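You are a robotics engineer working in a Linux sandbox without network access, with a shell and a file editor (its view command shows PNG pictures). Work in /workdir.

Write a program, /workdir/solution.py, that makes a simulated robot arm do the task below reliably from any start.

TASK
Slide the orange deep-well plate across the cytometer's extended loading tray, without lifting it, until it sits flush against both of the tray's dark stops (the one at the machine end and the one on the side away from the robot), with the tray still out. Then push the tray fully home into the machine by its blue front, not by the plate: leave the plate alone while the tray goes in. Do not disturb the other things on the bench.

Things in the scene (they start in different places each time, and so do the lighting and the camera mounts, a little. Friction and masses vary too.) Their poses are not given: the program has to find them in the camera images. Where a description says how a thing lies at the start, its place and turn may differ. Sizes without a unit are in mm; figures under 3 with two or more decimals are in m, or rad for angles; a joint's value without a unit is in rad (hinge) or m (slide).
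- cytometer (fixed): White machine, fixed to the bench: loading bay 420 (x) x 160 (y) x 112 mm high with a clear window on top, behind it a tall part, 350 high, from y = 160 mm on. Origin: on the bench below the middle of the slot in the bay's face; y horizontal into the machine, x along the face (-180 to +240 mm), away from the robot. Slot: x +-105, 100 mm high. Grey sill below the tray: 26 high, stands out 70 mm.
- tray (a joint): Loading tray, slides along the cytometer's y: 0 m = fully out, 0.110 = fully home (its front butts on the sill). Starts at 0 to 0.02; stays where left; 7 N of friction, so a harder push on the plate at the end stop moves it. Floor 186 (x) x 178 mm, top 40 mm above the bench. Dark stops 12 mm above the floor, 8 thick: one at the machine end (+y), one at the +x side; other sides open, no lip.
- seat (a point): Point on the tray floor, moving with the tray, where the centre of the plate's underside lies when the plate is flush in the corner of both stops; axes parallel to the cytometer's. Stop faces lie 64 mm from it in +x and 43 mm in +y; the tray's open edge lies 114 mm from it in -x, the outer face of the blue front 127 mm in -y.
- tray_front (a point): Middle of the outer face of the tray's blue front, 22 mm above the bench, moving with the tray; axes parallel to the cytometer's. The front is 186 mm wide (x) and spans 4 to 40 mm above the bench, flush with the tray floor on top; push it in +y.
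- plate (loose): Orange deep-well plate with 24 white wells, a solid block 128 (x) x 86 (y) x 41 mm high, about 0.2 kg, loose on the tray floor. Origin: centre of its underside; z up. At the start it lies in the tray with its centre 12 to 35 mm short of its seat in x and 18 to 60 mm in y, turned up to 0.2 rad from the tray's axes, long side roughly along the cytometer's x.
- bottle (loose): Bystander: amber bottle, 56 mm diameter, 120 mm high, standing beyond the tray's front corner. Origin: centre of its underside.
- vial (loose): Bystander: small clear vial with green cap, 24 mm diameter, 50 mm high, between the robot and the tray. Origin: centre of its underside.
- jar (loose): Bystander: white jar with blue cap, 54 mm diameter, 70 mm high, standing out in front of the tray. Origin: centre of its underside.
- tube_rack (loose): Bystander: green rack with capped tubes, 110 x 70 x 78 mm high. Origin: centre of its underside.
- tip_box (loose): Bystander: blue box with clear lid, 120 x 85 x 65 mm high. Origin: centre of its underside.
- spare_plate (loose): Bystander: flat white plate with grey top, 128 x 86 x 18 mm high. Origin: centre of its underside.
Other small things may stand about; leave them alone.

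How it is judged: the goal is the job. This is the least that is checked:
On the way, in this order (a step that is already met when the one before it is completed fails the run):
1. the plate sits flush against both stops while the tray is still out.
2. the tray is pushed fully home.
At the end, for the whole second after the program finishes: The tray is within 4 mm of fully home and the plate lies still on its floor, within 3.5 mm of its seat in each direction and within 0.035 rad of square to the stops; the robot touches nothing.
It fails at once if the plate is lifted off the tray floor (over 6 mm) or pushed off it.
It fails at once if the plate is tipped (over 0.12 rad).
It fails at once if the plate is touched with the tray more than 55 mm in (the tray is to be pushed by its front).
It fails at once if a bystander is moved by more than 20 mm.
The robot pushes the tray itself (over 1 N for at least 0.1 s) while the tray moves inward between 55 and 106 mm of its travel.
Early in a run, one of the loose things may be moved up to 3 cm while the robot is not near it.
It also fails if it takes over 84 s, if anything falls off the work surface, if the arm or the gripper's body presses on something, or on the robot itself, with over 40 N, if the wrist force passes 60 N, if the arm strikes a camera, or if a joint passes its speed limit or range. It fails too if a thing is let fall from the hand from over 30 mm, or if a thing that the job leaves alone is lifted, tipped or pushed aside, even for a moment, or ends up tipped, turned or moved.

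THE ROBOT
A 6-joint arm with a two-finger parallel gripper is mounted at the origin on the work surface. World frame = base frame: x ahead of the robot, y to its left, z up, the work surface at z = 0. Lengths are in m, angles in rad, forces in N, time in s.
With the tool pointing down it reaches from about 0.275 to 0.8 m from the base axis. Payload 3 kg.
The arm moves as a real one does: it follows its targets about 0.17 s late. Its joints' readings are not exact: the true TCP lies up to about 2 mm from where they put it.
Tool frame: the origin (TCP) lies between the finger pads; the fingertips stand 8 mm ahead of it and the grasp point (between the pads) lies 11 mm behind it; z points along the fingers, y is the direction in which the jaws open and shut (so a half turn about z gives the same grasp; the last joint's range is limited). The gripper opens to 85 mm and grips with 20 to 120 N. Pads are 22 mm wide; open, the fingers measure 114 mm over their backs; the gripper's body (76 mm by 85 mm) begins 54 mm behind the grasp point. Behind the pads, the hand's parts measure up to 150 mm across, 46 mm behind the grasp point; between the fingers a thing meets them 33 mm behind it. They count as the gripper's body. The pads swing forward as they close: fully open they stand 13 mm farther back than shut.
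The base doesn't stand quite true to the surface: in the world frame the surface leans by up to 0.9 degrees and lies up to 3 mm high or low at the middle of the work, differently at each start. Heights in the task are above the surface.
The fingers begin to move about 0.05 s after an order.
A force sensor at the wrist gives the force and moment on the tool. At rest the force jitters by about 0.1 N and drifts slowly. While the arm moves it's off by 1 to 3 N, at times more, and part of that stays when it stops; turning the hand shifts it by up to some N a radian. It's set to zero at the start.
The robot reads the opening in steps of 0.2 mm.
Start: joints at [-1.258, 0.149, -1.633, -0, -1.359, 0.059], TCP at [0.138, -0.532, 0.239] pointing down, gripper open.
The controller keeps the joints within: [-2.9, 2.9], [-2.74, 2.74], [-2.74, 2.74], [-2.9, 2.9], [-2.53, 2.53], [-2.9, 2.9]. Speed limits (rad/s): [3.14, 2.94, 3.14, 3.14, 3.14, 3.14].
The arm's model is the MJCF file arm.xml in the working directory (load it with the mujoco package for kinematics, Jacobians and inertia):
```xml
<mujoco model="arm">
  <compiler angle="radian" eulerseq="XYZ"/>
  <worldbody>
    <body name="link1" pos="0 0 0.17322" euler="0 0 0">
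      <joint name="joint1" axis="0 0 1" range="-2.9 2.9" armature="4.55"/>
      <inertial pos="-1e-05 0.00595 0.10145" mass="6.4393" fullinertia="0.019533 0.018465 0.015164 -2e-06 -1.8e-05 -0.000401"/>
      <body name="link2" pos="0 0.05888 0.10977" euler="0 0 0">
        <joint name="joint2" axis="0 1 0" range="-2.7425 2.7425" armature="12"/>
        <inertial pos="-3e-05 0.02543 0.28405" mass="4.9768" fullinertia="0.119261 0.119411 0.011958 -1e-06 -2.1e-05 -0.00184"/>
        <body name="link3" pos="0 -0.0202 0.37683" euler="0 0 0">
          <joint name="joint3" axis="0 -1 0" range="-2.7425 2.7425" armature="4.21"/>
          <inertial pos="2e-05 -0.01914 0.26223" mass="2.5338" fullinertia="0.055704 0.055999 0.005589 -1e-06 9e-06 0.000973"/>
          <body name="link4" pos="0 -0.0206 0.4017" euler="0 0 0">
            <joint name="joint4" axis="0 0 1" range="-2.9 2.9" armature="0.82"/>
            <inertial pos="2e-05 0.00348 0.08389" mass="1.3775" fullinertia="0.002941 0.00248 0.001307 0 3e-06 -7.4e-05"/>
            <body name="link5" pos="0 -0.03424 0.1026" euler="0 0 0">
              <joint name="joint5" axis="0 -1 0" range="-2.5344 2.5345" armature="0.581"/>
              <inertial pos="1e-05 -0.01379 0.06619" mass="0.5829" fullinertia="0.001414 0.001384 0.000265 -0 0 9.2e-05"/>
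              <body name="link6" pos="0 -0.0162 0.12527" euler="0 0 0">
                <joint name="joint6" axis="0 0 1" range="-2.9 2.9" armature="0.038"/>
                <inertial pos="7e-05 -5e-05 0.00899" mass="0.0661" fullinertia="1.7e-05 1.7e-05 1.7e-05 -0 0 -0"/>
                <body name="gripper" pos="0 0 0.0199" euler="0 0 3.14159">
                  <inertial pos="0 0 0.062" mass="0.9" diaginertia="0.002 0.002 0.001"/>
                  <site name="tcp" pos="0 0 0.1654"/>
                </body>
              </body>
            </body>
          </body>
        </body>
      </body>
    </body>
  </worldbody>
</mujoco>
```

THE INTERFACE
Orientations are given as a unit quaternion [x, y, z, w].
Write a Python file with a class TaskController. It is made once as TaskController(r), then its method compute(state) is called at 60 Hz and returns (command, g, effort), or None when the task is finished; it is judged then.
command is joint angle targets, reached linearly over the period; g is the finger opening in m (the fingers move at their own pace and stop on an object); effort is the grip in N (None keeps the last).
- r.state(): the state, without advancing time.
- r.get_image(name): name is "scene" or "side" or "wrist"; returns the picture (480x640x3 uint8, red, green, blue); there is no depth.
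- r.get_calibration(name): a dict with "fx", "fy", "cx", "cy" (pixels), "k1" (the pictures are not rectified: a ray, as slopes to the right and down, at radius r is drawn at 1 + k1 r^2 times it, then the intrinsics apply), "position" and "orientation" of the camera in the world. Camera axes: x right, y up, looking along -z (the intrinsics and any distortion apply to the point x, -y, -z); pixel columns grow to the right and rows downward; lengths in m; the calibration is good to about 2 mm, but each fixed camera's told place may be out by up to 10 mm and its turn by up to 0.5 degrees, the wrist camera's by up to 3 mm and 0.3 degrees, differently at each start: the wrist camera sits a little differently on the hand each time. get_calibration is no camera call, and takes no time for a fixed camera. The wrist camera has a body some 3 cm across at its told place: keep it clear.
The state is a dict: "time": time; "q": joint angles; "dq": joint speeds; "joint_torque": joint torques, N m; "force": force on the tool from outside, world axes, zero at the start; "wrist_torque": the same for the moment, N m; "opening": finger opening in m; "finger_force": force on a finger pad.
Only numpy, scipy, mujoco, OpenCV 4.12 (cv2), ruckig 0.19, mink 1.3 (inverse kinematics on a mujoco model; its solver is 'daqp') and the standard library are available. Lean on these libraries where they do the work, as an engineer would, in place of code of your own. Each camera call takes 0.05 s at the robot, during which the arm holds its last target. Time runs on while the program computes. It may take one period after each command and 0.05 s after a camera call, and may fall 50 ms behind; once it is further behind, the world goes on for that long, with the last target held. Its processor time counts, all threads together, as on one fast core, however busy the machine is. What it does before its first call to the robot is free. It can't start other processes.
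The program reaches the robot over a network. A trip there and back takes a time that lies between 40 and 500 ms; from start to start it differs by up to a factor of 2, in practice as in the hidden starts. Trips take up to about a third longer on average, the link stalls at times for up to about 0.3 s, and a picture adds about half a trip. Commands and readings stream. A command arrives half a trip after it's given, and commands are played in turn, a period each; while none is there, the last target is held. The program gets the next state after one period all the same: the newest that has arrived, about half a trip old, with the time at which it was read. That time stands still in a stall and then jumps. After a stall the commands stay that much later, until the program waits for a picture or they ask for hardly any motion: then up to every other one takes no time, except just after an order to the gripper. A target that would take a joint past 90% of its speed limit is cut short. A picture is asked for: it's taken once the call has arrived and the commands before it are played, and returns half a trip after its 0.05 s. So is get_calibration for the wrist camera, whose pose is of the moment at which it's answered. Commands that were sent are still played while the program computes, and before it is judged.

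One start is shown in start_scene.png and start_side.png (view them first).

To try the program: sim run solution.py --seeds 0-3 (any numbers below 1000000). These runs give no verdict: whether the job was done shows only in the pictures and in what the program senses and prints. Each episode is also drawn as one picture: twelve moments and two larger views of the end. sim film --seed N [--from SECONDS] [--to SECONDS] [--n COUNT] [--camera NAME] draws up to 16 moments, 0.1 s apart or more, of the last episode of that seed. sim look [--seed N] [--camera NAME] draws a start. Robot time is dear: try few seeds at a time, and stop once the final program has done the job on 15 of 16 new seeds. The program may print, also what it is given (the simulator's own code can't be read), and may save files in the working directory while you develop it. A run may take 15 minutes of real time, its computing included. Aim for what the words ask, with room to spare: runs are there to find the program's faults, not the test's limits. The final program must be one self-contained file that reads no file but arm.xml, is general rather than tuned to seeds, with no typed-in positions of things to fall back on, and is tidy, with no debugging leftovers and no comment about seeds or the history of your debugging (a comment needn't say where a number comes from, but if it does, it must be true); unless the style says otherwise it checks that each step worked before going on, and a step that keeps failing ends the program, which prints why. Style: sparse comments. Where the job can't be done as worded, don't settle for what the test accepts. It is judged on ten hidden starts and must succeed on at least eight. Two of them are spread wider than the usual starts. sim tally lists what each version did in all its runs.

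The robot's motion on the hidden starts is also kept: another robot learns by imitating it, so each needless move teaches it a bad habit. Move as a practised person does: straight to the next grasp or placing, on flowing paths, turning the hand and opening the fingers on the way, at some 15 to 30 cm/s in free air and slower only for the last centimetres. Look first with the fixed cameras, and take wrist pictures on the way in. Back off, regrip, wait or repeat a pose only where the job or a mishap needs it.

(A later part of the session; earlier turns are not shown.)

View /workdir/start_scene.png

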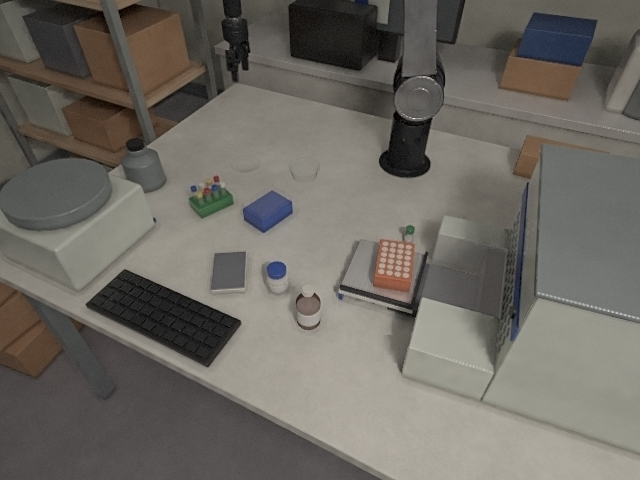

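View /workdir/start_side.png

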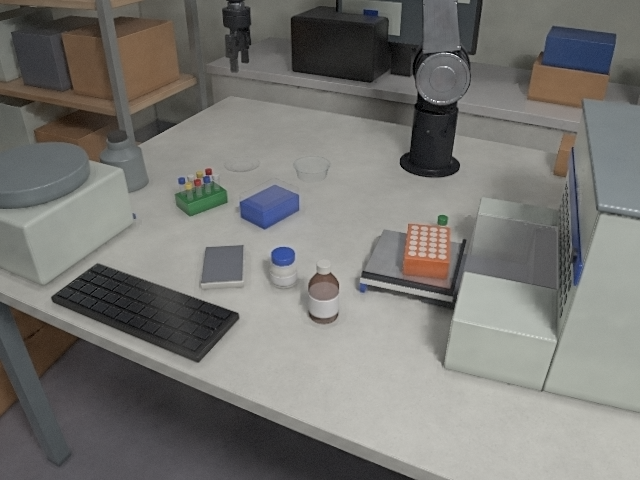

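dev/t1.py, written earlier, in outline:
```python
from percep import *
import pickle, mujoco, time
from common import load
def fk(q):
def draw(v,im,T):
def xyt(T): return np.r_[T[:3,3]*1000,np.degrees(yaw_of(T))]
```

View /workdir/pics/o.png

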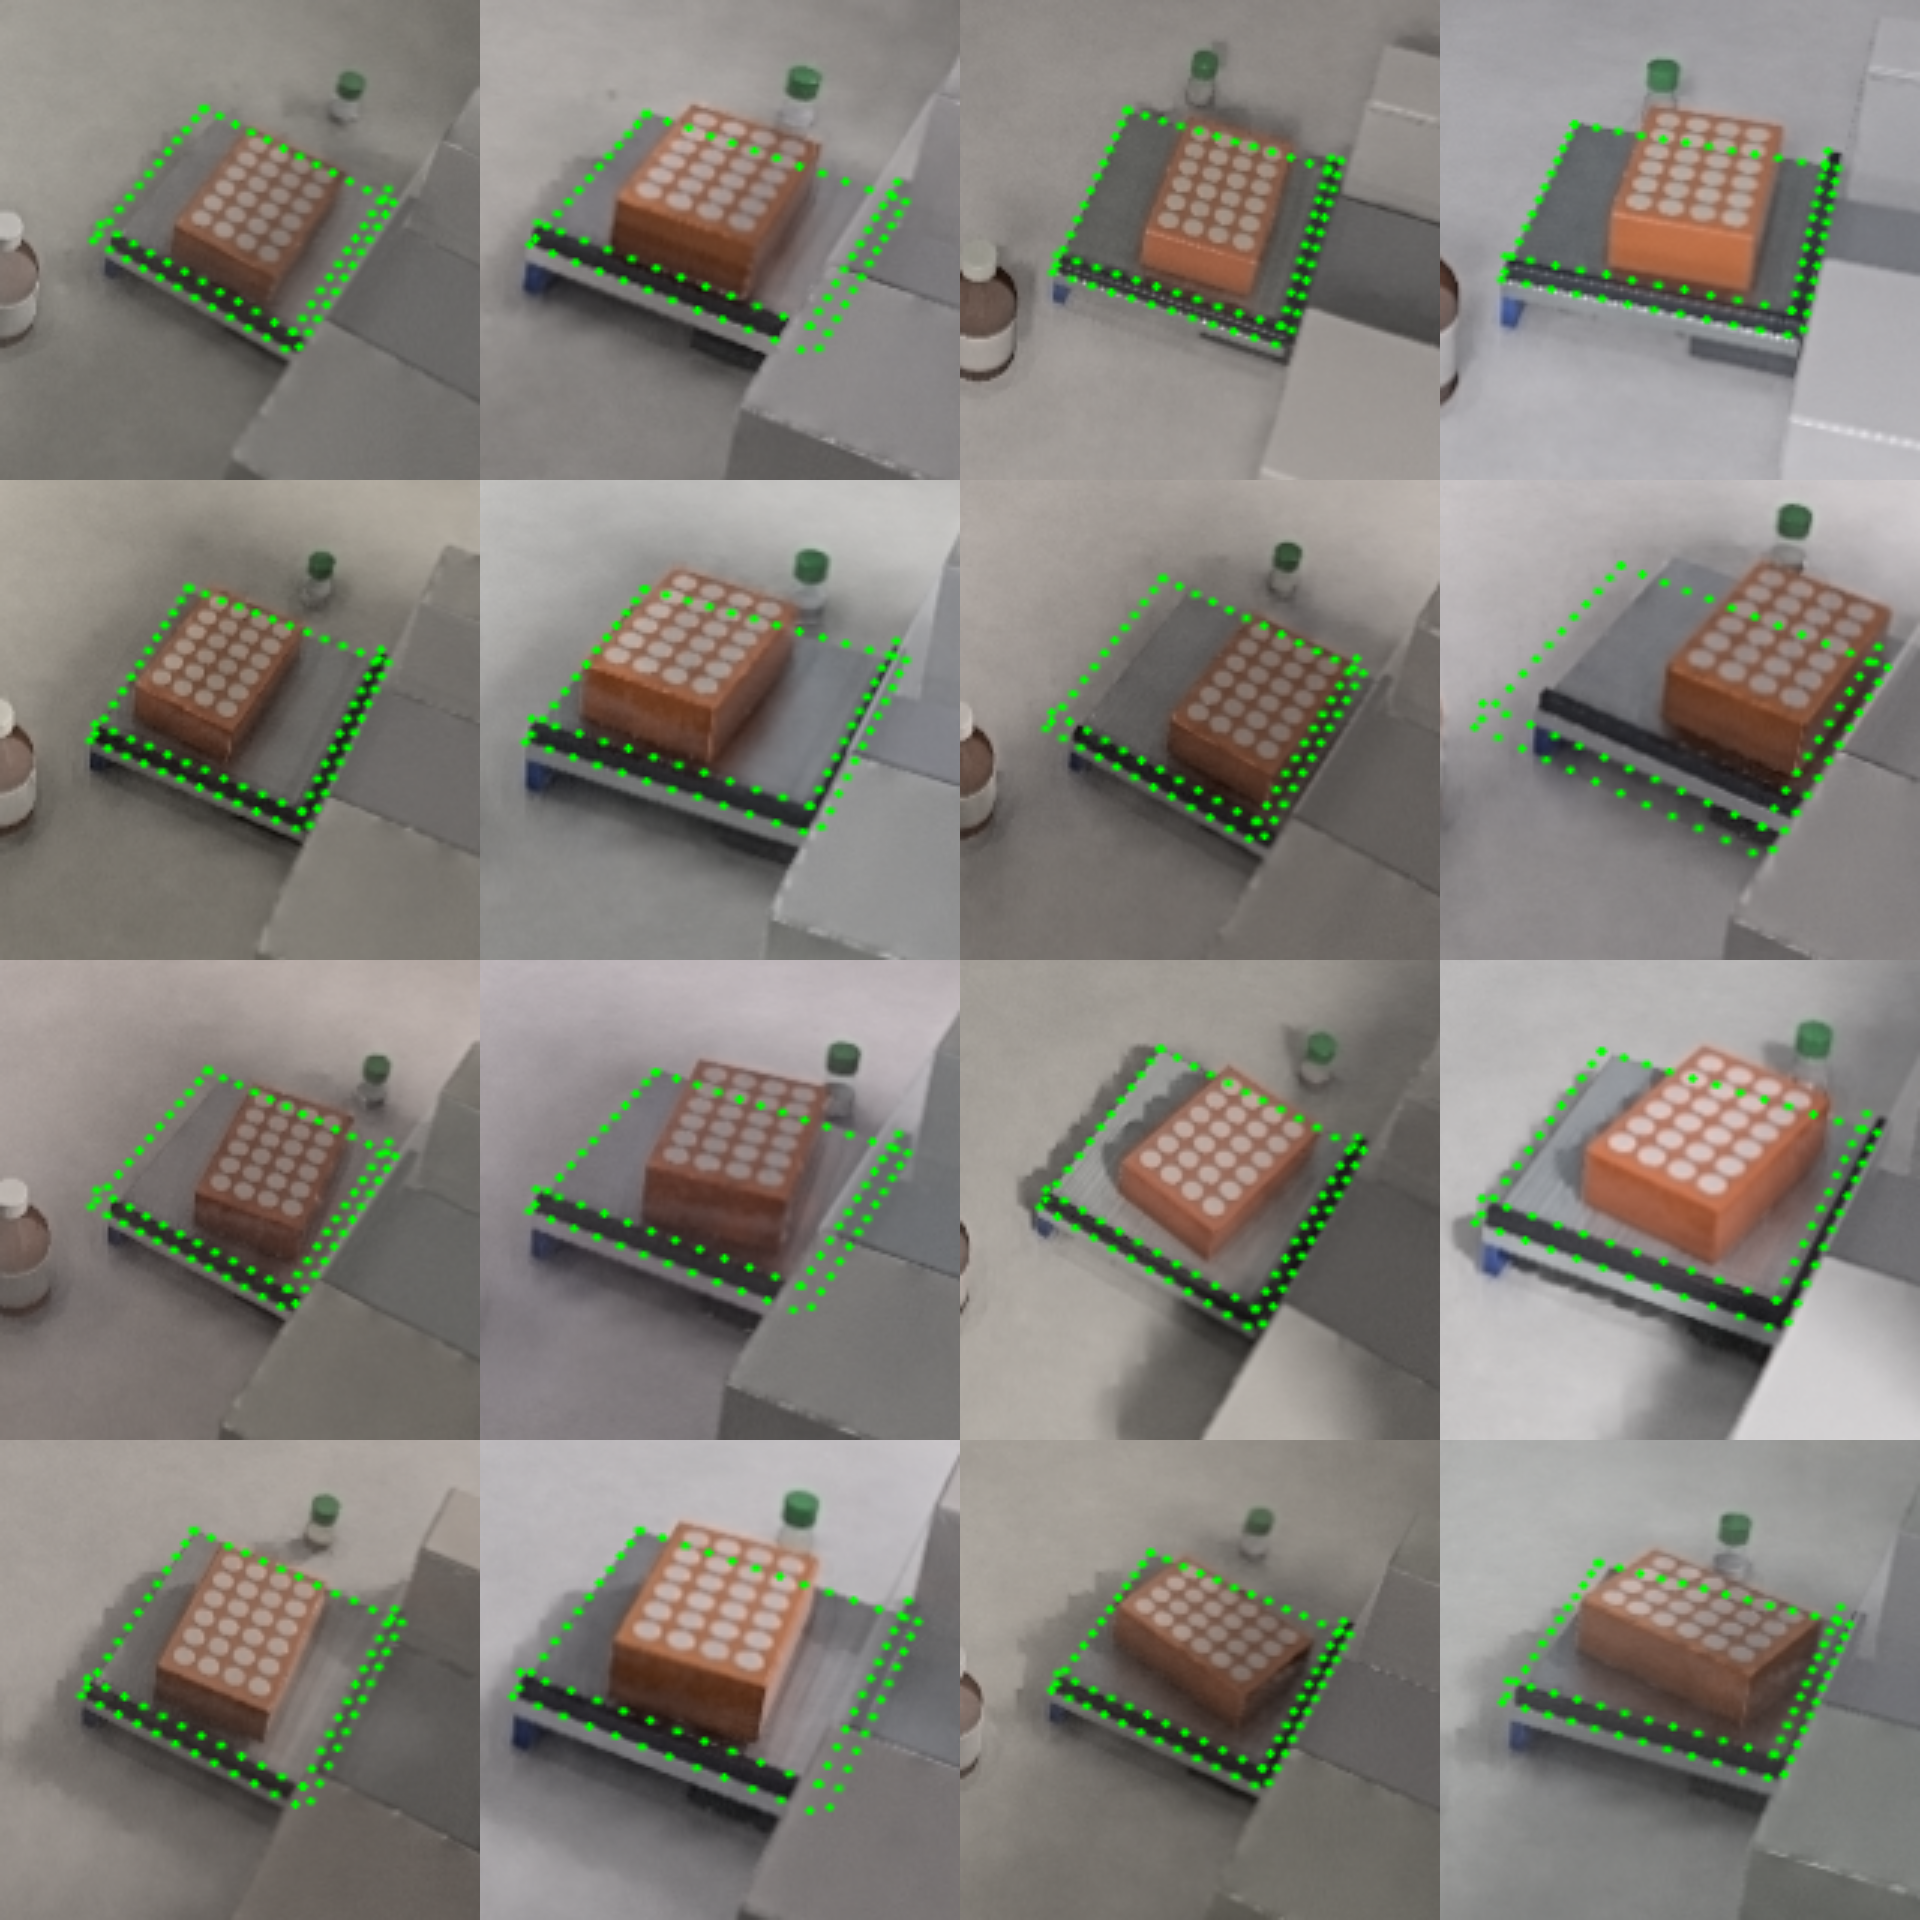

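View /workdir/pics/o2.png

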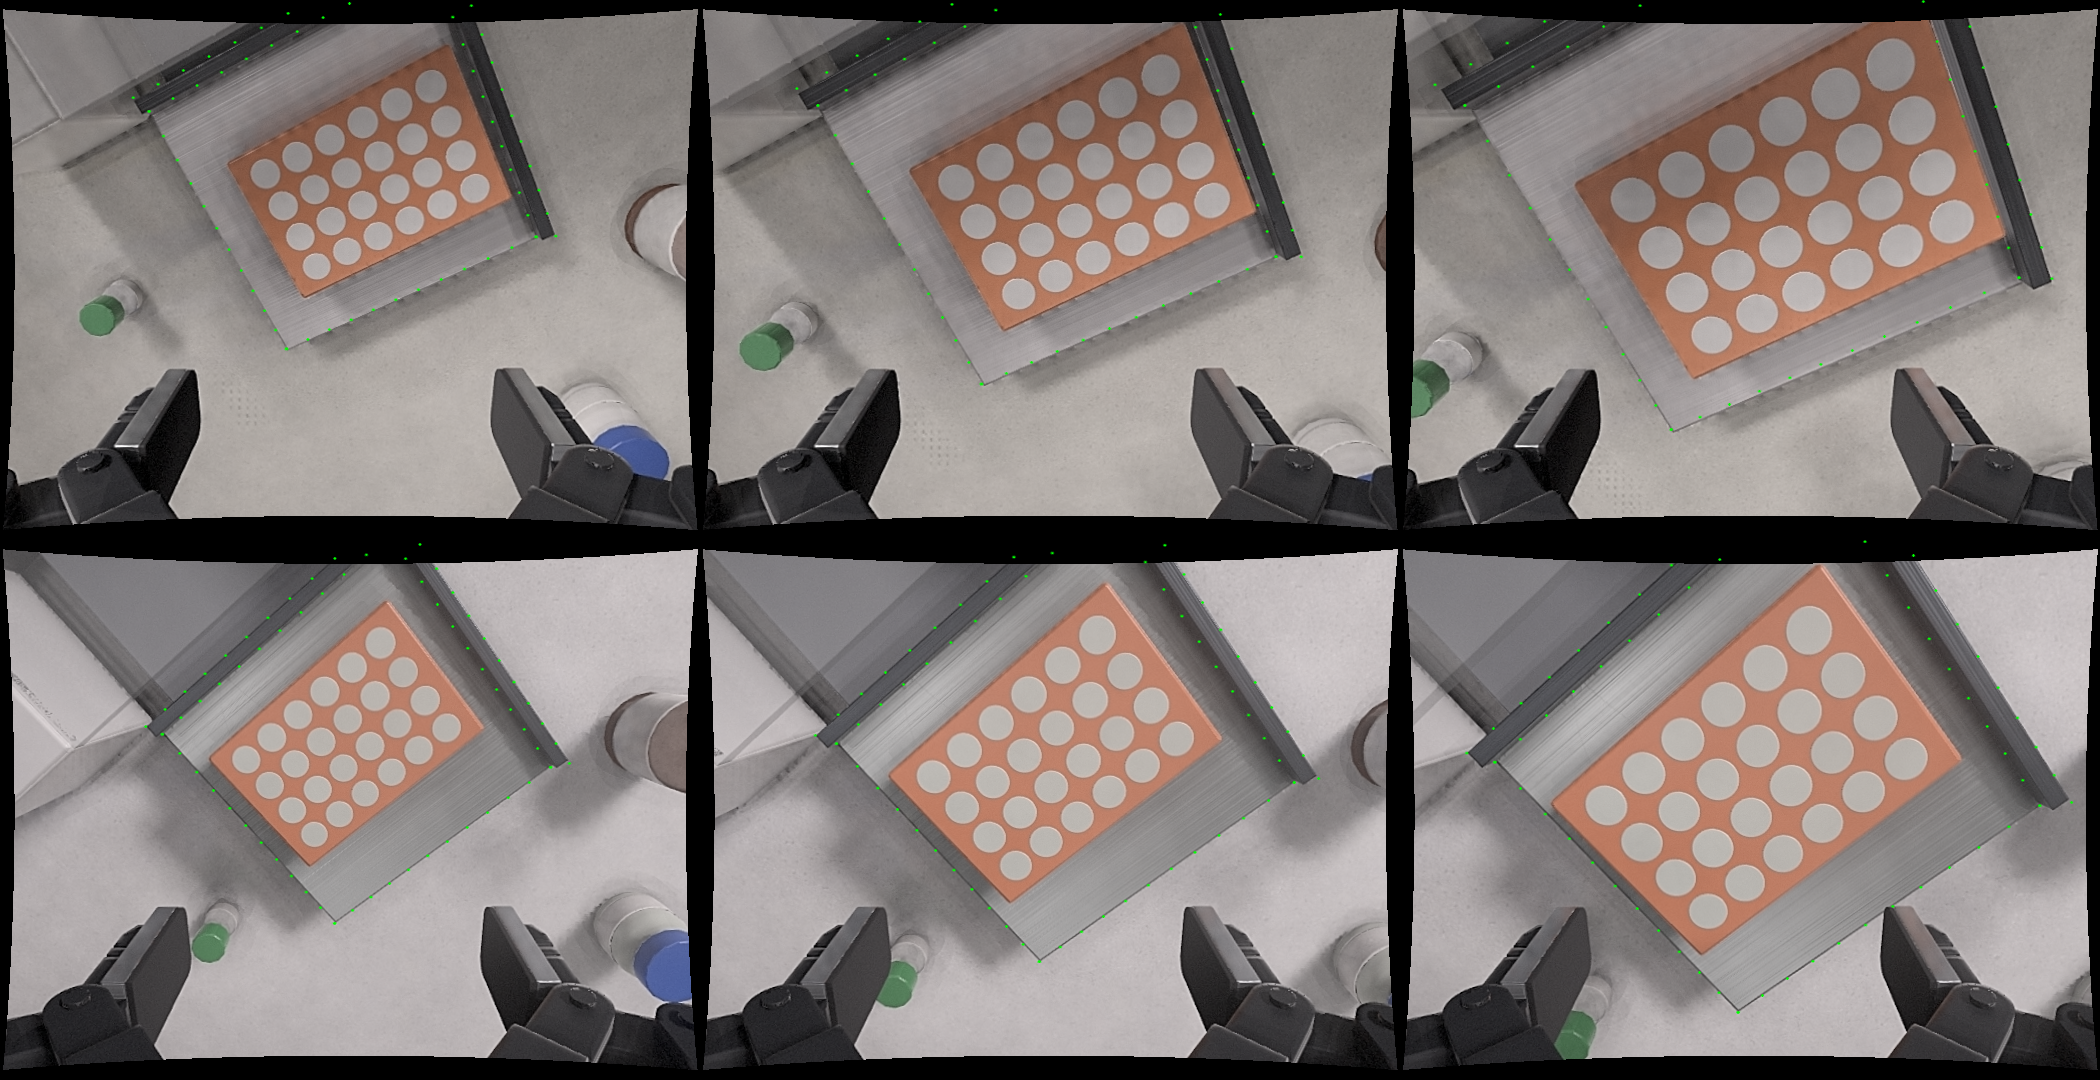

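```bash
cd /workdir/dev; cat > t2.py <<'E'
from t1 import *
rows=[]
for k in (0,1):
    log,pics=pickle.load(open('../data/exp%d.pkl'%k,'rb'))
    for p in pics[3:5]:
        c=p['cal']; L=Lens(c); v=View(p['im'],L,camera_pose(c)); tool=fk(p['b']['q'])
        s,r,sc=camera_shift(v,tool); v.pose[:3,3]+=tool[:3,:3]@s
        P=find_plate(v); G=P@planar(0,0,-yaw_of(P))@planar(.025,.04,0)
        T,ts=fit_tray(v,G,[(.05,.0015,.3,.015),(.004,.0004,.015,.003)])
        print(np.linalg.solve(T,v.pose)[:3,3])
        rgb=np.nan_to_num(L.rectify(p['im'])).astype(np.uint8); row=[]
        S=[(np.array([a,-.135,z]),X,Y*.19) for a,z in((-.114,0),(.068,.012))]+[(np.array([-.12,a,z]),Y,X*.2) for a,z in((-.127,0),(.047,.012))]+[(np.array([-.21,.05,z]),Y,X*.25) for z in (-.04,.072)]
        for o,ac,al in S:
            H=v.homography(T,o-ac*.015,ac*.0001,al/450)
            im=cv2.warpPerspective(rgb,H,(300,450),flags=cv2.INTER_CUBIC|cv2.WARP_INVERSE_MAP)
            im=cv2.convertScaleAbs(im,alpha=1.25)
            for u in range(10,300,10): im[:(20 if u in(110,150,190) else 6),u]=(255,0,0)
            im[::10,150]=(255,0,0); im[:,0]=255
            row.append(im)
        rows.append(np.hstack(row))
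cv2.imwrite('../pics/o.png',np.vstack(rows)[...,::-1])
E
python t2.py
```

View /workdir/pics/o.png

```text
[-0.01 -0.01  0.31]
[-0.02 -0.01  0.26]
[0.   0.01 0.32]
[-0.    0.01  0.27]
```

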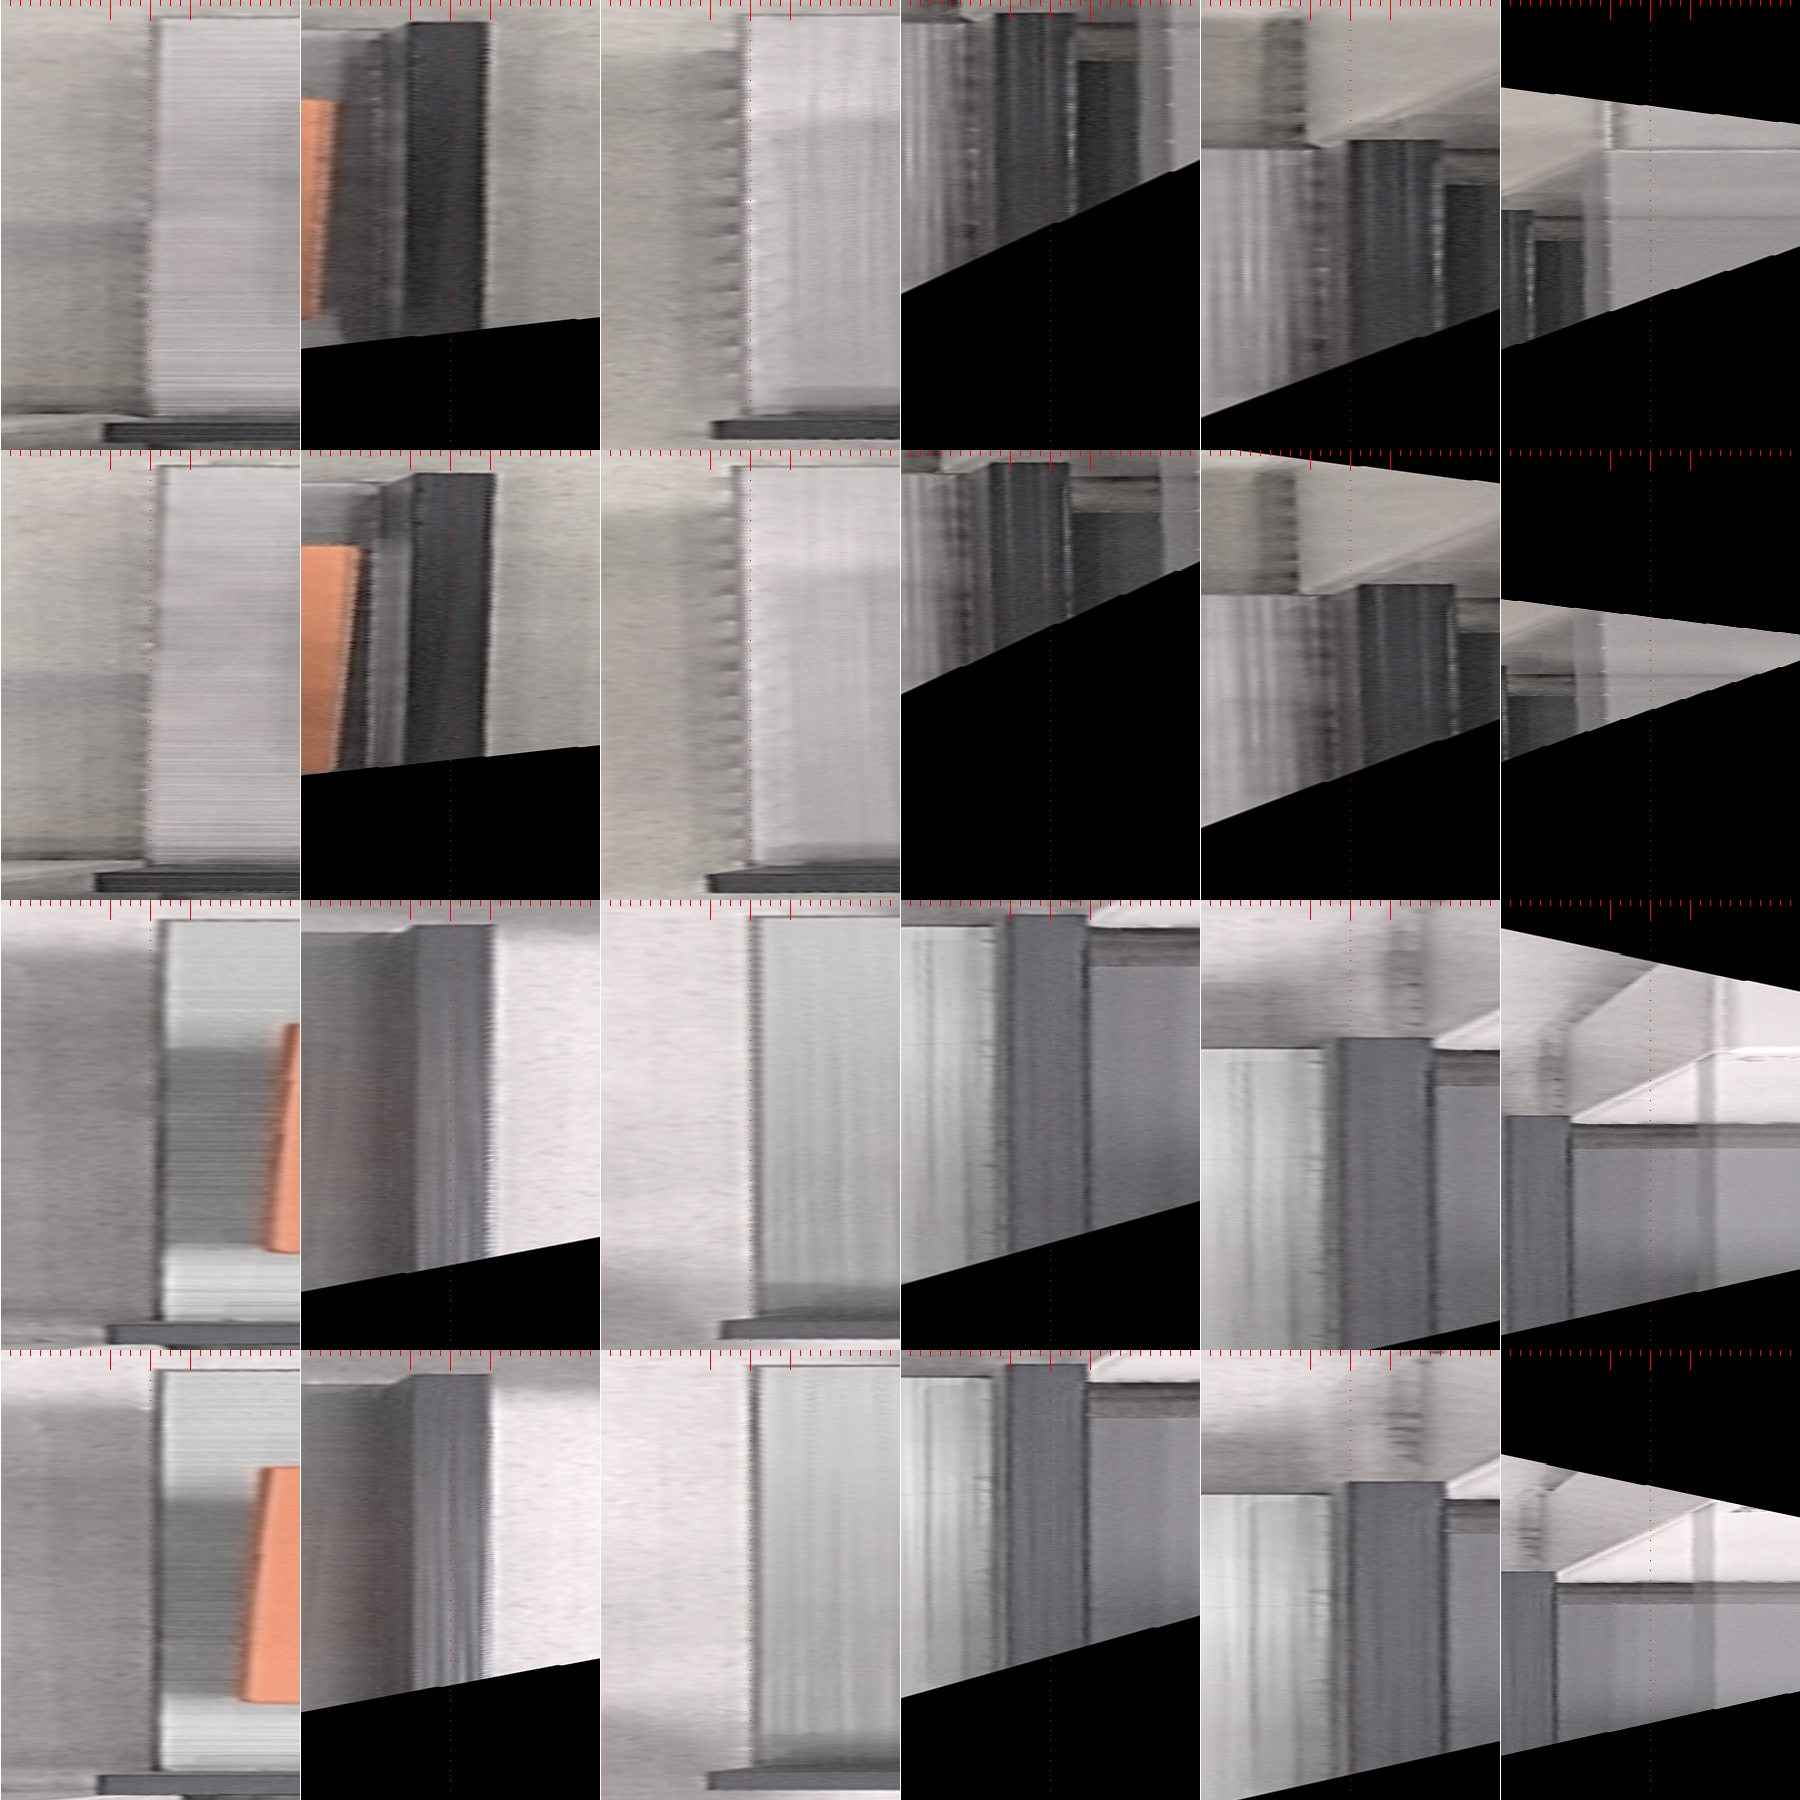

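```bash
cd /workdir/dev; cat > mock.py <<'E'
import mujoco, numpy as np, itertools
HX,HY=.064,.043; GAP=.0853
def model(mf,ms,mu):
    return mujoco.MjModel.from_xml_string(f'''<mujoco><option timestep="0.002" cone="elliptic" impratio="10" integrator="implicitfast"/>
<default><geom solref="0.005 1" solimp="0.95 0.99 0.001"/></default><worldbody>
<body name="tray"><joint type="slide" axis="0 1 0" frictionloss="7" damping="5" solreffriction="0.004 1" solimpfriction="0.999 0.9999 0.001"/>
<geom type="box" size=".093 .089 .005" pos="-.021 -.038 -.005" mass=".6" friction="{mu}" priority="1"/>
<geom type="box" size=".004 .089 .006" pos=".068 -.038 .006" mass=".01" friction="{ms}" priority="1"/>
<geom type="box" size=".093 .004 .006" pos="-.021 .047 .006" mass=".01" friction="{ms}" priority="1"/></body>
<body name="plate"><freejoint/><geom type="box" size=".064 .043 .0205" pos="0 0 .0205" mass=".2"/></body>
<body name="hand" pos="0 0 .018"><joint name="x" type="slide" axis="1 0 0" damping="150"/><joint name="y" type="slide" axis="0 1 0" damping="150"/><joint name="r" axis="0 0 1" damping="2" armature=".04"/>
<geom type="box" size=".011 .004 .019" pos="0 {GAP/2+.004} .019" mass="1" friction="{mf}" priority="2"/><geom type="box" size=".011 .004 .019" pos="0 {-GAP/2-.004} .019" mass="1" friction="{mf}" priority="2"/></body>
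</worldbody><actuator><position joint="x" kp="5000"/><position joint="y" kp="5000"/><position joint="r" kp="100"/></actuator></mujoco>''')
def R2(t): return np.array([[np.cos(t),-np.sin(t)],[np.sin(t),np.cos(t)]])
def hand(pose,psi,side=1,clear=0):
    a,b=GAP*np.sin(psi),GAP*np.cos(psi)
    p=np.array([-HX+a/2-.011*np.cos(psi)-clear,-HY+b/2-.011*np.sin(psi)-clear]); p[0]*=side
    return np.r_[pose[:2]+R2(pose[2])@p, pose[2]+(psi if side>0 else np.pi-psi)]
def limit(t): return np.array([HX,HY])-np.abs(R2(t))@[HX,HY]
def run(m,start,H,err=(0,0),v=.05):
    d=mujoco.MjData(m); d.qpos[1:3]=start[:2]; d.qpos[4:8]=[np.cos(start[2]/2),0,0,np.sin(start[2]/2)]
    H=np.array(H)+[*err,0]; d.qpos[8:]=H[0]; d.ctrl[:]=H[0]; F=0; tilt=0; xm=0
    for a,b in zip(H,list(H[1:])+[H[-1]]):
        n=int(max(np.linalg.norm((b-a)*[1,1,.07])/v,.002 if (a!=b).any() else .2)/.002)
        for c in np.linspace(a,b,n):
            d.ctrl[:]=c; mujoco.mj_step(m,d); F=max(F,np.hypot(*d.actuator_force[:2]))
        tilt=max(tilt,2*np.hypot(d.qpos[5],d.qpos[6])); xm=min(xm,d.qpos[1])
    return np.array([d.qpos[1]*1e3,(d.qpos[2]-d.qpos[0])*1e3,np.degrees(2*np.arctan2(d.qpos[7],d.qpos[4])),d.qpos[0]*1e3,F,np.degrees(tilt),xm*1e3])
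def seat(s,psi=.98,xm=-.005):
    P=np.linspace(s,[xm,0,0],20)
    for p in P[1:]: p[:2]=np.minimum(p[:2],limit(p[2])+[-.004,0])
    P=list(P)+[np.array([xm,.001,0]),np.array([.002,.001,0])]
    return [hand(s,psi,clear=.005)]+[hand(p,psi) for p in P]
def turn(s,psi=.3,Rr=.05,end=.2,slack=.001):
    side=1 if s[2]>0 else -1; P=[np.array(s)]; T=np.linspace(s[2],side*end,30)
    for t in T[1:]:
        p=P[-1][:2]+Rr*abs(T[1]-T[0])*(R2(t)@[side*.707,.707]); P.append(np.r_[np.minimum(p,limit(t)-[.005,slack]),t])
    return [hand(s,psi,side,.005)]+[hand(p,psi,side) for p in P]
np.set_printoptions(precision=1,suppress=True,linewidth=160)
FR=[(1,.3,.3),(.7,.3,.3),(1,.55,.55),(.7,.55,.55),(.5,.5,.5),(1,.15,.15),(1,.8,.35)]
if __name__=='__main__':
  for fr in FR:
    m=model(*fr); print(fr)
    for th in (-.5,-.35,-.2,0,.2,.35,.5):
        r=[]
        for x,y in ((-.012,-.018),(-.035,-.018),(-.012,-.06),(-.035,-.06)):
            s=np.r_[np.minimum([x,y],limit(th)-.002),th]; r.append(run(m,s,seat(s)))
        print('  ',th,np.abs(r).max(0)[:6])
E
time python mock.py; cat > mock2.py <<'E'
from mock import *
for fr in FR:
    m=model(*fr); print(fr)
    for th in (-1.57,-1.0,-.5,.5,1.0,1.57):
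        r=[]
        for x,y in ((-.012,-.018),(-.035,-.018),(-.012,-.06),(-.035,-.06)):
            s=np.r_[np.minimum([x,y],limit(th)-.002),th]; r.append(run(m,s,turn(s)))
        r=np.array(r); print('  ',th,'x',r[:,0],'y',r[:,1],'th',r[:,2],'tray,F,tilt,xmin',np.abs(r).max(0)[3:])
E
python mock2.py
```

```text
(1, 0.3, 0.3)
   -0.5 [ 0.   0.5  0.   1.4 11.2  0.1]
   -0.35 [ 0.   0.   0.   0.6 11.2  0.1]
   -0.2 [ 0.   0.   0.   0.4 11.7  0.1]
   0 [ 0.   0.   0.   0.5 10.9  0.1]
   0.2 [ 0.   0.   0.   0.5 10.8  0.1]
   0.35 [ 0.   0.1  0.   1.2 11.   0.1]
   0.5 [ 1.   1.8  1.4  2.7 15.6  0.1]
(0.7, 0.3, 0.3)
   -0.5 [ 0.   0.   0.   0.7 10.6  0.1]
   -0.35 [ 0.   0.   0.   0.4 10.9  0.1]
   -0.2 [ 0.   0.   0.   0.4 10.9  0.1]
   0 [ 0.   0.   0.   0.4 10.7  0.1]
   0.2 [ 0.   0.   0.   0.5 10.4  0.1]
   0.35 [ 0.   0.   0.   0.8 10.3  0.1]
   0.5 [ 0.2  0.5  0.3  1.6 11.3  0.1]
(1, 0.55, 0.55)
   -0.5 [ 3.8 39.1  5.6 40.2 33.4  0.1]
   -0.35 [ 3.6  7.2  5.3  8.2 28.5  0.1]
   -0.2 [ 0.3  1.2  0.4  2.  13.8  0.1]
   0 [ 1.9  4.7  2.7  5.8 20.8  0.1]
   0.2 [ 3.   4.8  4.4  4.6 28.6  0.1]
   0.35 [ 4.7  7.6  7.2  6.9 40.3  0.1]
   0.5 [ 6.   9.7  9.3  9.2 48.4  0.1]
(0.7, 0.55, 0.55)
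   -0.5 [ 3.2 42.   4.7 45.9 37.8  0.1]
   -0.35 [ 2.   4.2  2.8  5.1 19.3  0.1]
   -0.2 [ 0.1  0.2  0.2  0.9 14.9  0.1]
   0 [ 1.4  2.1  1.9  2.7 19.5  0.1]
   0.2 [ 2.9  4.6  4.2  4.8 27.5  0.1]
   0.35 [ 4.2  6.7  6.2  6.  36.4  0.1]
   0.5 [ 5.   8.   7.5  7.3 41.7  0.1]
(0.5, 0.5, 0.5)
   -0.5 [ 0.9 72.9  1.2 92.6 54.6  0.2]
   -0.35 [ 0.   0.5  0.   1.3 12.   0.1]
   -0.2 [ 0.   0.1  0.   0.5 11.8  0.1]
   0 [ 0.   0.   0.   1.3 13.   0.1]
   0.2 [ 1.   1.7  1.4  3.1 16.7  0.1]
   0.35 [ 0.6  1.   0.9  2.3 14.8  0.1]
   0.5 [ 0.9  1.5  1.3  3.  16.7  0.1]
(1, 0.15, 0.15)
   -0.5 [ 0.   0.   0.   0.4 10.4  0. ]
   -0.35 [ 0.   0.   0.   0.3 10.3  0. ]
   -0.2 [ 0.   0.   0.   0.3 10.6  0.1]
   0 [ 0.   0.   0.   0.4 10.4  0.1]
   0.2 [ 0.   0.   0.   0.5 10.7  0. ]
   0.35 [ 0.   0.   0.   0.5 11.2  0.1]
   0.5 [ 0.   0.   0.   0.5 11.3  0.1]
(1, 0.8, 0.35)
   -0.5 [ 3.4 57.1  4.9 58.2 26.8  0.1]
   -0.35 [ 3.2 36.9  4.7 37.8 25.4  0.1]
   -0.2 [ 0.3  1.   0.4  1.8 13.9  0.1]
   0 [ 1.6  2.5  2.3  2.5 20.2  0.1]
   0.2 [ 3.7  5.8  5.4  5.3 33.   0.1]
   0.35 [ 4.4  7.   6.5  6.3 37.8  0.1]
   0.5 [ 5.   8.1  7.6  7.4 42.1  0.1]
(1, 0.3, 0.3)
   -1.57 x [ -4.6 -20.  -28.9 -31.9] y [-25.3 -34.2 -16.2 -14.7] th [-83.8 -59.6 -16.2 -14.6] tray,F,tilt,xmin [84.1 13.7  0.  35. ]
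   -1.0 x [-27.1 -43.6 -29.  -45.6] y [-13.3 -13.2 -16.9 -16.9] th [-13.  -12.9 -17.1 -17.1] tray,F,tilt,xmin [ 0.7  8.1  0.1 45.6]
   -0.5 x [-24.7 -42.2 -25.6 -43.1] y [-13.  -13.  -44.  -43.7] th [-12.6 -12.7 -14.3 -14.7] tray,F,tilt,xmin [ 0.   8.2  0.1 43.1]
   0.5 x [-11.5 -27.8 -10.4 -26.8] y [-13.  -13.  -43.4 -43.6] th [12.7 12.7 15.1 14.8] tray,F,tilt,xmin [ 0.1  8.4  0.1 35. ]
   1.0 x [-11.4 -26.4  -9.8 -24.4] y [-13.2 -13.2 -16.8 -16.9] th [12.9 12.9 17.  17.1] tray,F,tilt,xmin [ 0.5  8.1  0.1 35.9]
   1.57 x [-27.  -48.2 -15.1 -38. ] y [-34.2 -34.1 -14.7 -14.8] th [59.6 57.4 14.6 14.6] tray,F,tilt,xmin [50.9 13.1  0.  61.8]
(0.7, 0.3, 0.3)
   -1.57 x [ -3.6 -21.  -14.9 -31.9] y [-26.1 -34.1 -34.  -14.6] th [-82.4 -57.4 -59.5 -14.5] tray,F,tilt,xmin [67.9 13.4  0.  35. ]
   -1.0 x [-27.  -43.6 -29.  -45.5] y [-13.2 -13.2 -16.9 -16.9] th [-12.9 -12.9 -17.  -17. ] tray,F,tilt,xmin [ 0.6  8.1  0.1 45.5]
   -0.5 x [-24.7 -42.1 -25.7 -43.1] y [-13.  -13.  -43.7 -43.8] th [-12.6 -12.6 -14.7 -14.6] tray,F,tilt,xmin [ 0.   8.2  0.1 43.1]
   0.5 x [-11.5 -27.9 -10.4 -26.9] y [-13.  -13.  -43.5 -43.8] th [12.6 12.6 14.9 14.6] tray,F,tilt,xmin [ 0.   8.3  0.1 35. ]
   1.0 x [-11.5 -26.4  -9.8 -24.5] y [-13.1 -13.2 -16.8 -16.9] th [12.7 12.9 17.  17. ] tray,F,tilt,xmin [ 0.6  8.1  0.1 36. ]
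   1.57 x [-26.  -49.9 -15.1 -38.1] y [-34.1 -34.1 -14.6 -14.7] th [57.4 58.6 14.5 14.5] tray,F,tilt,xmin [47.9 12.8  0.1 61.6]
(1, 0.55, 0.55)
   -1.57 x [ -4.4 -16.4 -15.1 -32.9] y [-24.9 -29.7 -30.9 -33.7] th [-84.4 -75.5 -72.6 -48.9] tray,F,tilt,xmin [92.1 16.7  0.1 35. ]
   -1.0 x [-27.3 -48.6 -29.4 -45.9] y [-31.8 -24.7 -17.8 -17.8] th [-41.8 -27.4 -18.2 -18.1] tray,F,tilt,xmin [42.3 15.5  0.1 48.6]
   -0.5 x [-24.9 -42.4 -25.6 -43. ] y [-13.7 -13.8 -44.4 -44.9] th [-13.4 -13.5 -14.5 -14.4] tray,F,tilt,xmin [ 1.5 10.4  0.1 43. ]
   0.5 x [-11.2 -27.5 -10.5 -27.1] y [-13.7 -13.8 -44.3 -45.1] th [13.4 13.5 15.  14.3] tray,F,tilt,xmin [ 1.5 10.4  0.1 35. ]
   1.0 x [-10.  -21.4 -10.1 -24.1] y [-16.2 -24.7 -17.6 -18. ] th [16.1 27.5 17.8 18.4] tray,F,tilt,xmin [27.7 13.4  0.1 40.3]
   1.57 x [-30.6 -53.6 -14.1 -42.9] y [-29.7 -29.7 -33.7 -33.9] th [75.5 75.5 48.9 60.1] tray,F,tilt,xmin [92.1 16.7  0.1 62. ]
(0.7, 0.55, 0.55)
   -1.57 x [ -3.8 -15.8 -13.5 -25. ] y [-25.9 -30.2 -30.9 -33.3] th [-82.8 -74.3 -72.7 -64.1] tray,F,tilt,xmin [83.3 14.4  0.1 35. ]
   -1.0 x [-28.6 -48.5 -29.  -45.6] y [-31.4 -24.2 -17.1 -17.2] th [-40.6 -26.8 -17.3 -17.4] tray,F,tilt,xmin [43.1 15.7  0.1 48.5]
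   -0.5 x [-24.7 -42.1 -25.7 -43.1] y [-13.1 -13.2 -43.6 -43.9] th [-12.8 -12.9 -14.9 -14.6] tray,F,tilt,xmin [ 0.3  9.1  0.1 43.1]
   0.5 x [-11.5 -27.9 -10.4 -26.9] y [-13.2 -13.2 -43.5 -43.8] th [12.9 12.8 15.  14.7] tray,F,tilt,xmin [ 0.3  9.1  0.1 35. ]
   1.0 x [-10.6 -21.4  -9.8 -24.4] y [-14.8 -24.3 -17.  -17.1] th [14.6 26.7 17.2 17.3] tray,F,tilt,xmin [26.5 13.3  0.1 40.1]
   1.57 x [-31.2 -54.2 -22.  -43.5] y [-30.2 -30.3 -33.3 -33.7] th [74.3 74.3 64.1 61.6] tray,F,tilt,xmin [83.3 14.6  0.1 61.6]
(0.5, 0.5, 0.5)
   -1.57 x [ -2.3 -12.7  -8.8 -21.7] y [-27.  -31.2 -31.2 -33.3] th [-81.  -72.  -72.  -64.3] tray,F,tilt,xmin [72.4 14.2  0.1 35. ]
   -1.0 x [-26.6 -43.9 -29.  -45.5] y [-30.9 -14.  -16.9 -16.9] th [-39.7 -13.7 -17.1 -17.1] tray,F,tilt,xmin [29.4 13.1  0.1 45.5]
   -0.5 x [-24.7 -42.1 -25.5 -43.2] y [-13.  -13.  -44.  -43.6] th [-12.7 -12.7 -14.4 -14.9] tray,F,tilt,xmin [ 0.1  8.4  0.1 43.2]
   0.5 x [-11.6 -27.9 -10.4 -26.9] y [-13.  -13.  -43.4 -43.7] th [12.7 12.7 15.  14.8] tray,F,tilt,xmin [ 0.1  8.5  0.1 35. ]
   1.0 x [-11.1 -26.1  -9.8 -24.5] y [-14.  -14.  -16.9 -16.9] th [13.8 13.7 17.1 17.1] tray,F,tilt,xmin [ 2.   9.7  0.1 37. ]
   1.57 x [-34.3 -57.3 -25.3 -48.3] y [-31.2 -31.2 -33.3 -33.3] th [72.  72.  64.3 64.3] tray,F,tilt,xmin [72.4 14.2  0.  61.4]
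(1, 0.15, 0.15)
   -1.57 x [-30.2 -31.9 -28.4 -31.9] y [-18.7 -14.5 -15.2 -14.5] th [-19.3 -14.4 -15.1 -14.3] tray,F,tilt,xmin [12.2 13.   0.1 35. ]
   -1.0 x [-27.  -43.5 -29.1 -45.6] y [-12.9 -12.9 -16.8 -16.8] th [-12.6 -12.6 -17.  -17. ] tray,F,tilt,xmin [ 0.   8.1  0.  45.6]
   -0.5 x [-24.8 -42.2 -25.6 -43.2] y [-12.9 -12.9 -44.  -43.6] th [-12.6 -12.6 -14.3 -14.7] tray,F,tilt,xmin [ 0.   8.1  0.1 43.2]
   0.5 x [-11.5 -27.8 -10.3 -26.7] y [-12.9 -12.9 -43.4 -43.5] th [12.6 12.6 15.  14.9] tray,F,tilt,xmin [ 0.   8.2  0.1 35. ]
   1.0 x [-11.5 -26.4  -9.7 -24.4] y [-12.9 -12.9 -17.  -16.8] th [12.6 12.6 16.9 17. ] tray,F,tilt,xmin [ 0.   8.1  0.  36. ]
   1.57 x [-15.1 -38.1 -15.1 -38.2] y [-14.5 -14.5 -14.5 -14.3] th [14.4 14.3 14.3 14.1] tray,F,tilt,xmin [ 3.2 12.5  0.1 50.4]
(1, 0.8, 0.35)
   -1.57 x [ -4.7 -16.5 -14.1 -23.1] y [-25.2 -29.9 -30.5 -32.8] th [-83.9 -75.2 -73.7 -66.7] tray,F,tilt,xmin [92.4 14.2  0.  35. ]
   -1.0 x [-21.5 -39.8 -29.1 -45.6] y [-33.7 -34.  -17.1 -17. ] th [-61.6 -58.6 -17.3 -17.2] tray,F,tilt,xmin [82.8 14.9  0.1 45.6]
   -0.5 x [-24.7 -42.2 -25.6 -43.1] y [-13.1 -13.2 -43.9 -43.8] th [-12.8 -12.9 -14.5 -14.6] tray,F,tilt,xmin [ 0.3  8.6  0.1 43.1]
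   0.5 x [-11.4 -27.8 -10.5 -27. ] y [-13.1 -13.1 -43.6 -43.9] th [12.8 12.8 14.9 14.5] tray,F,tilt,xmin [ 0.3  9.   0.1 35. ]
   1.0 x [-12.5 -30.2  -9.8 -24.5] y [-31.3 -34.  -16.9 -17. ] th [40.8 58.6 17.1 17. ] tray,F,tilt,xmin [79.4 26.2  0.1 40.3]
   1.57 x [-30.5 -53.5 -23.9 -46.9] y [-29.9 -29.9 -32.8 -32.8] th [75.2 75.2 66.7 66.7] tray,F,tilt,xmin [92.4 14.2  0.  61.9]

real	0m4.910s
user	0m5.154s
sys	0m0.047s
```

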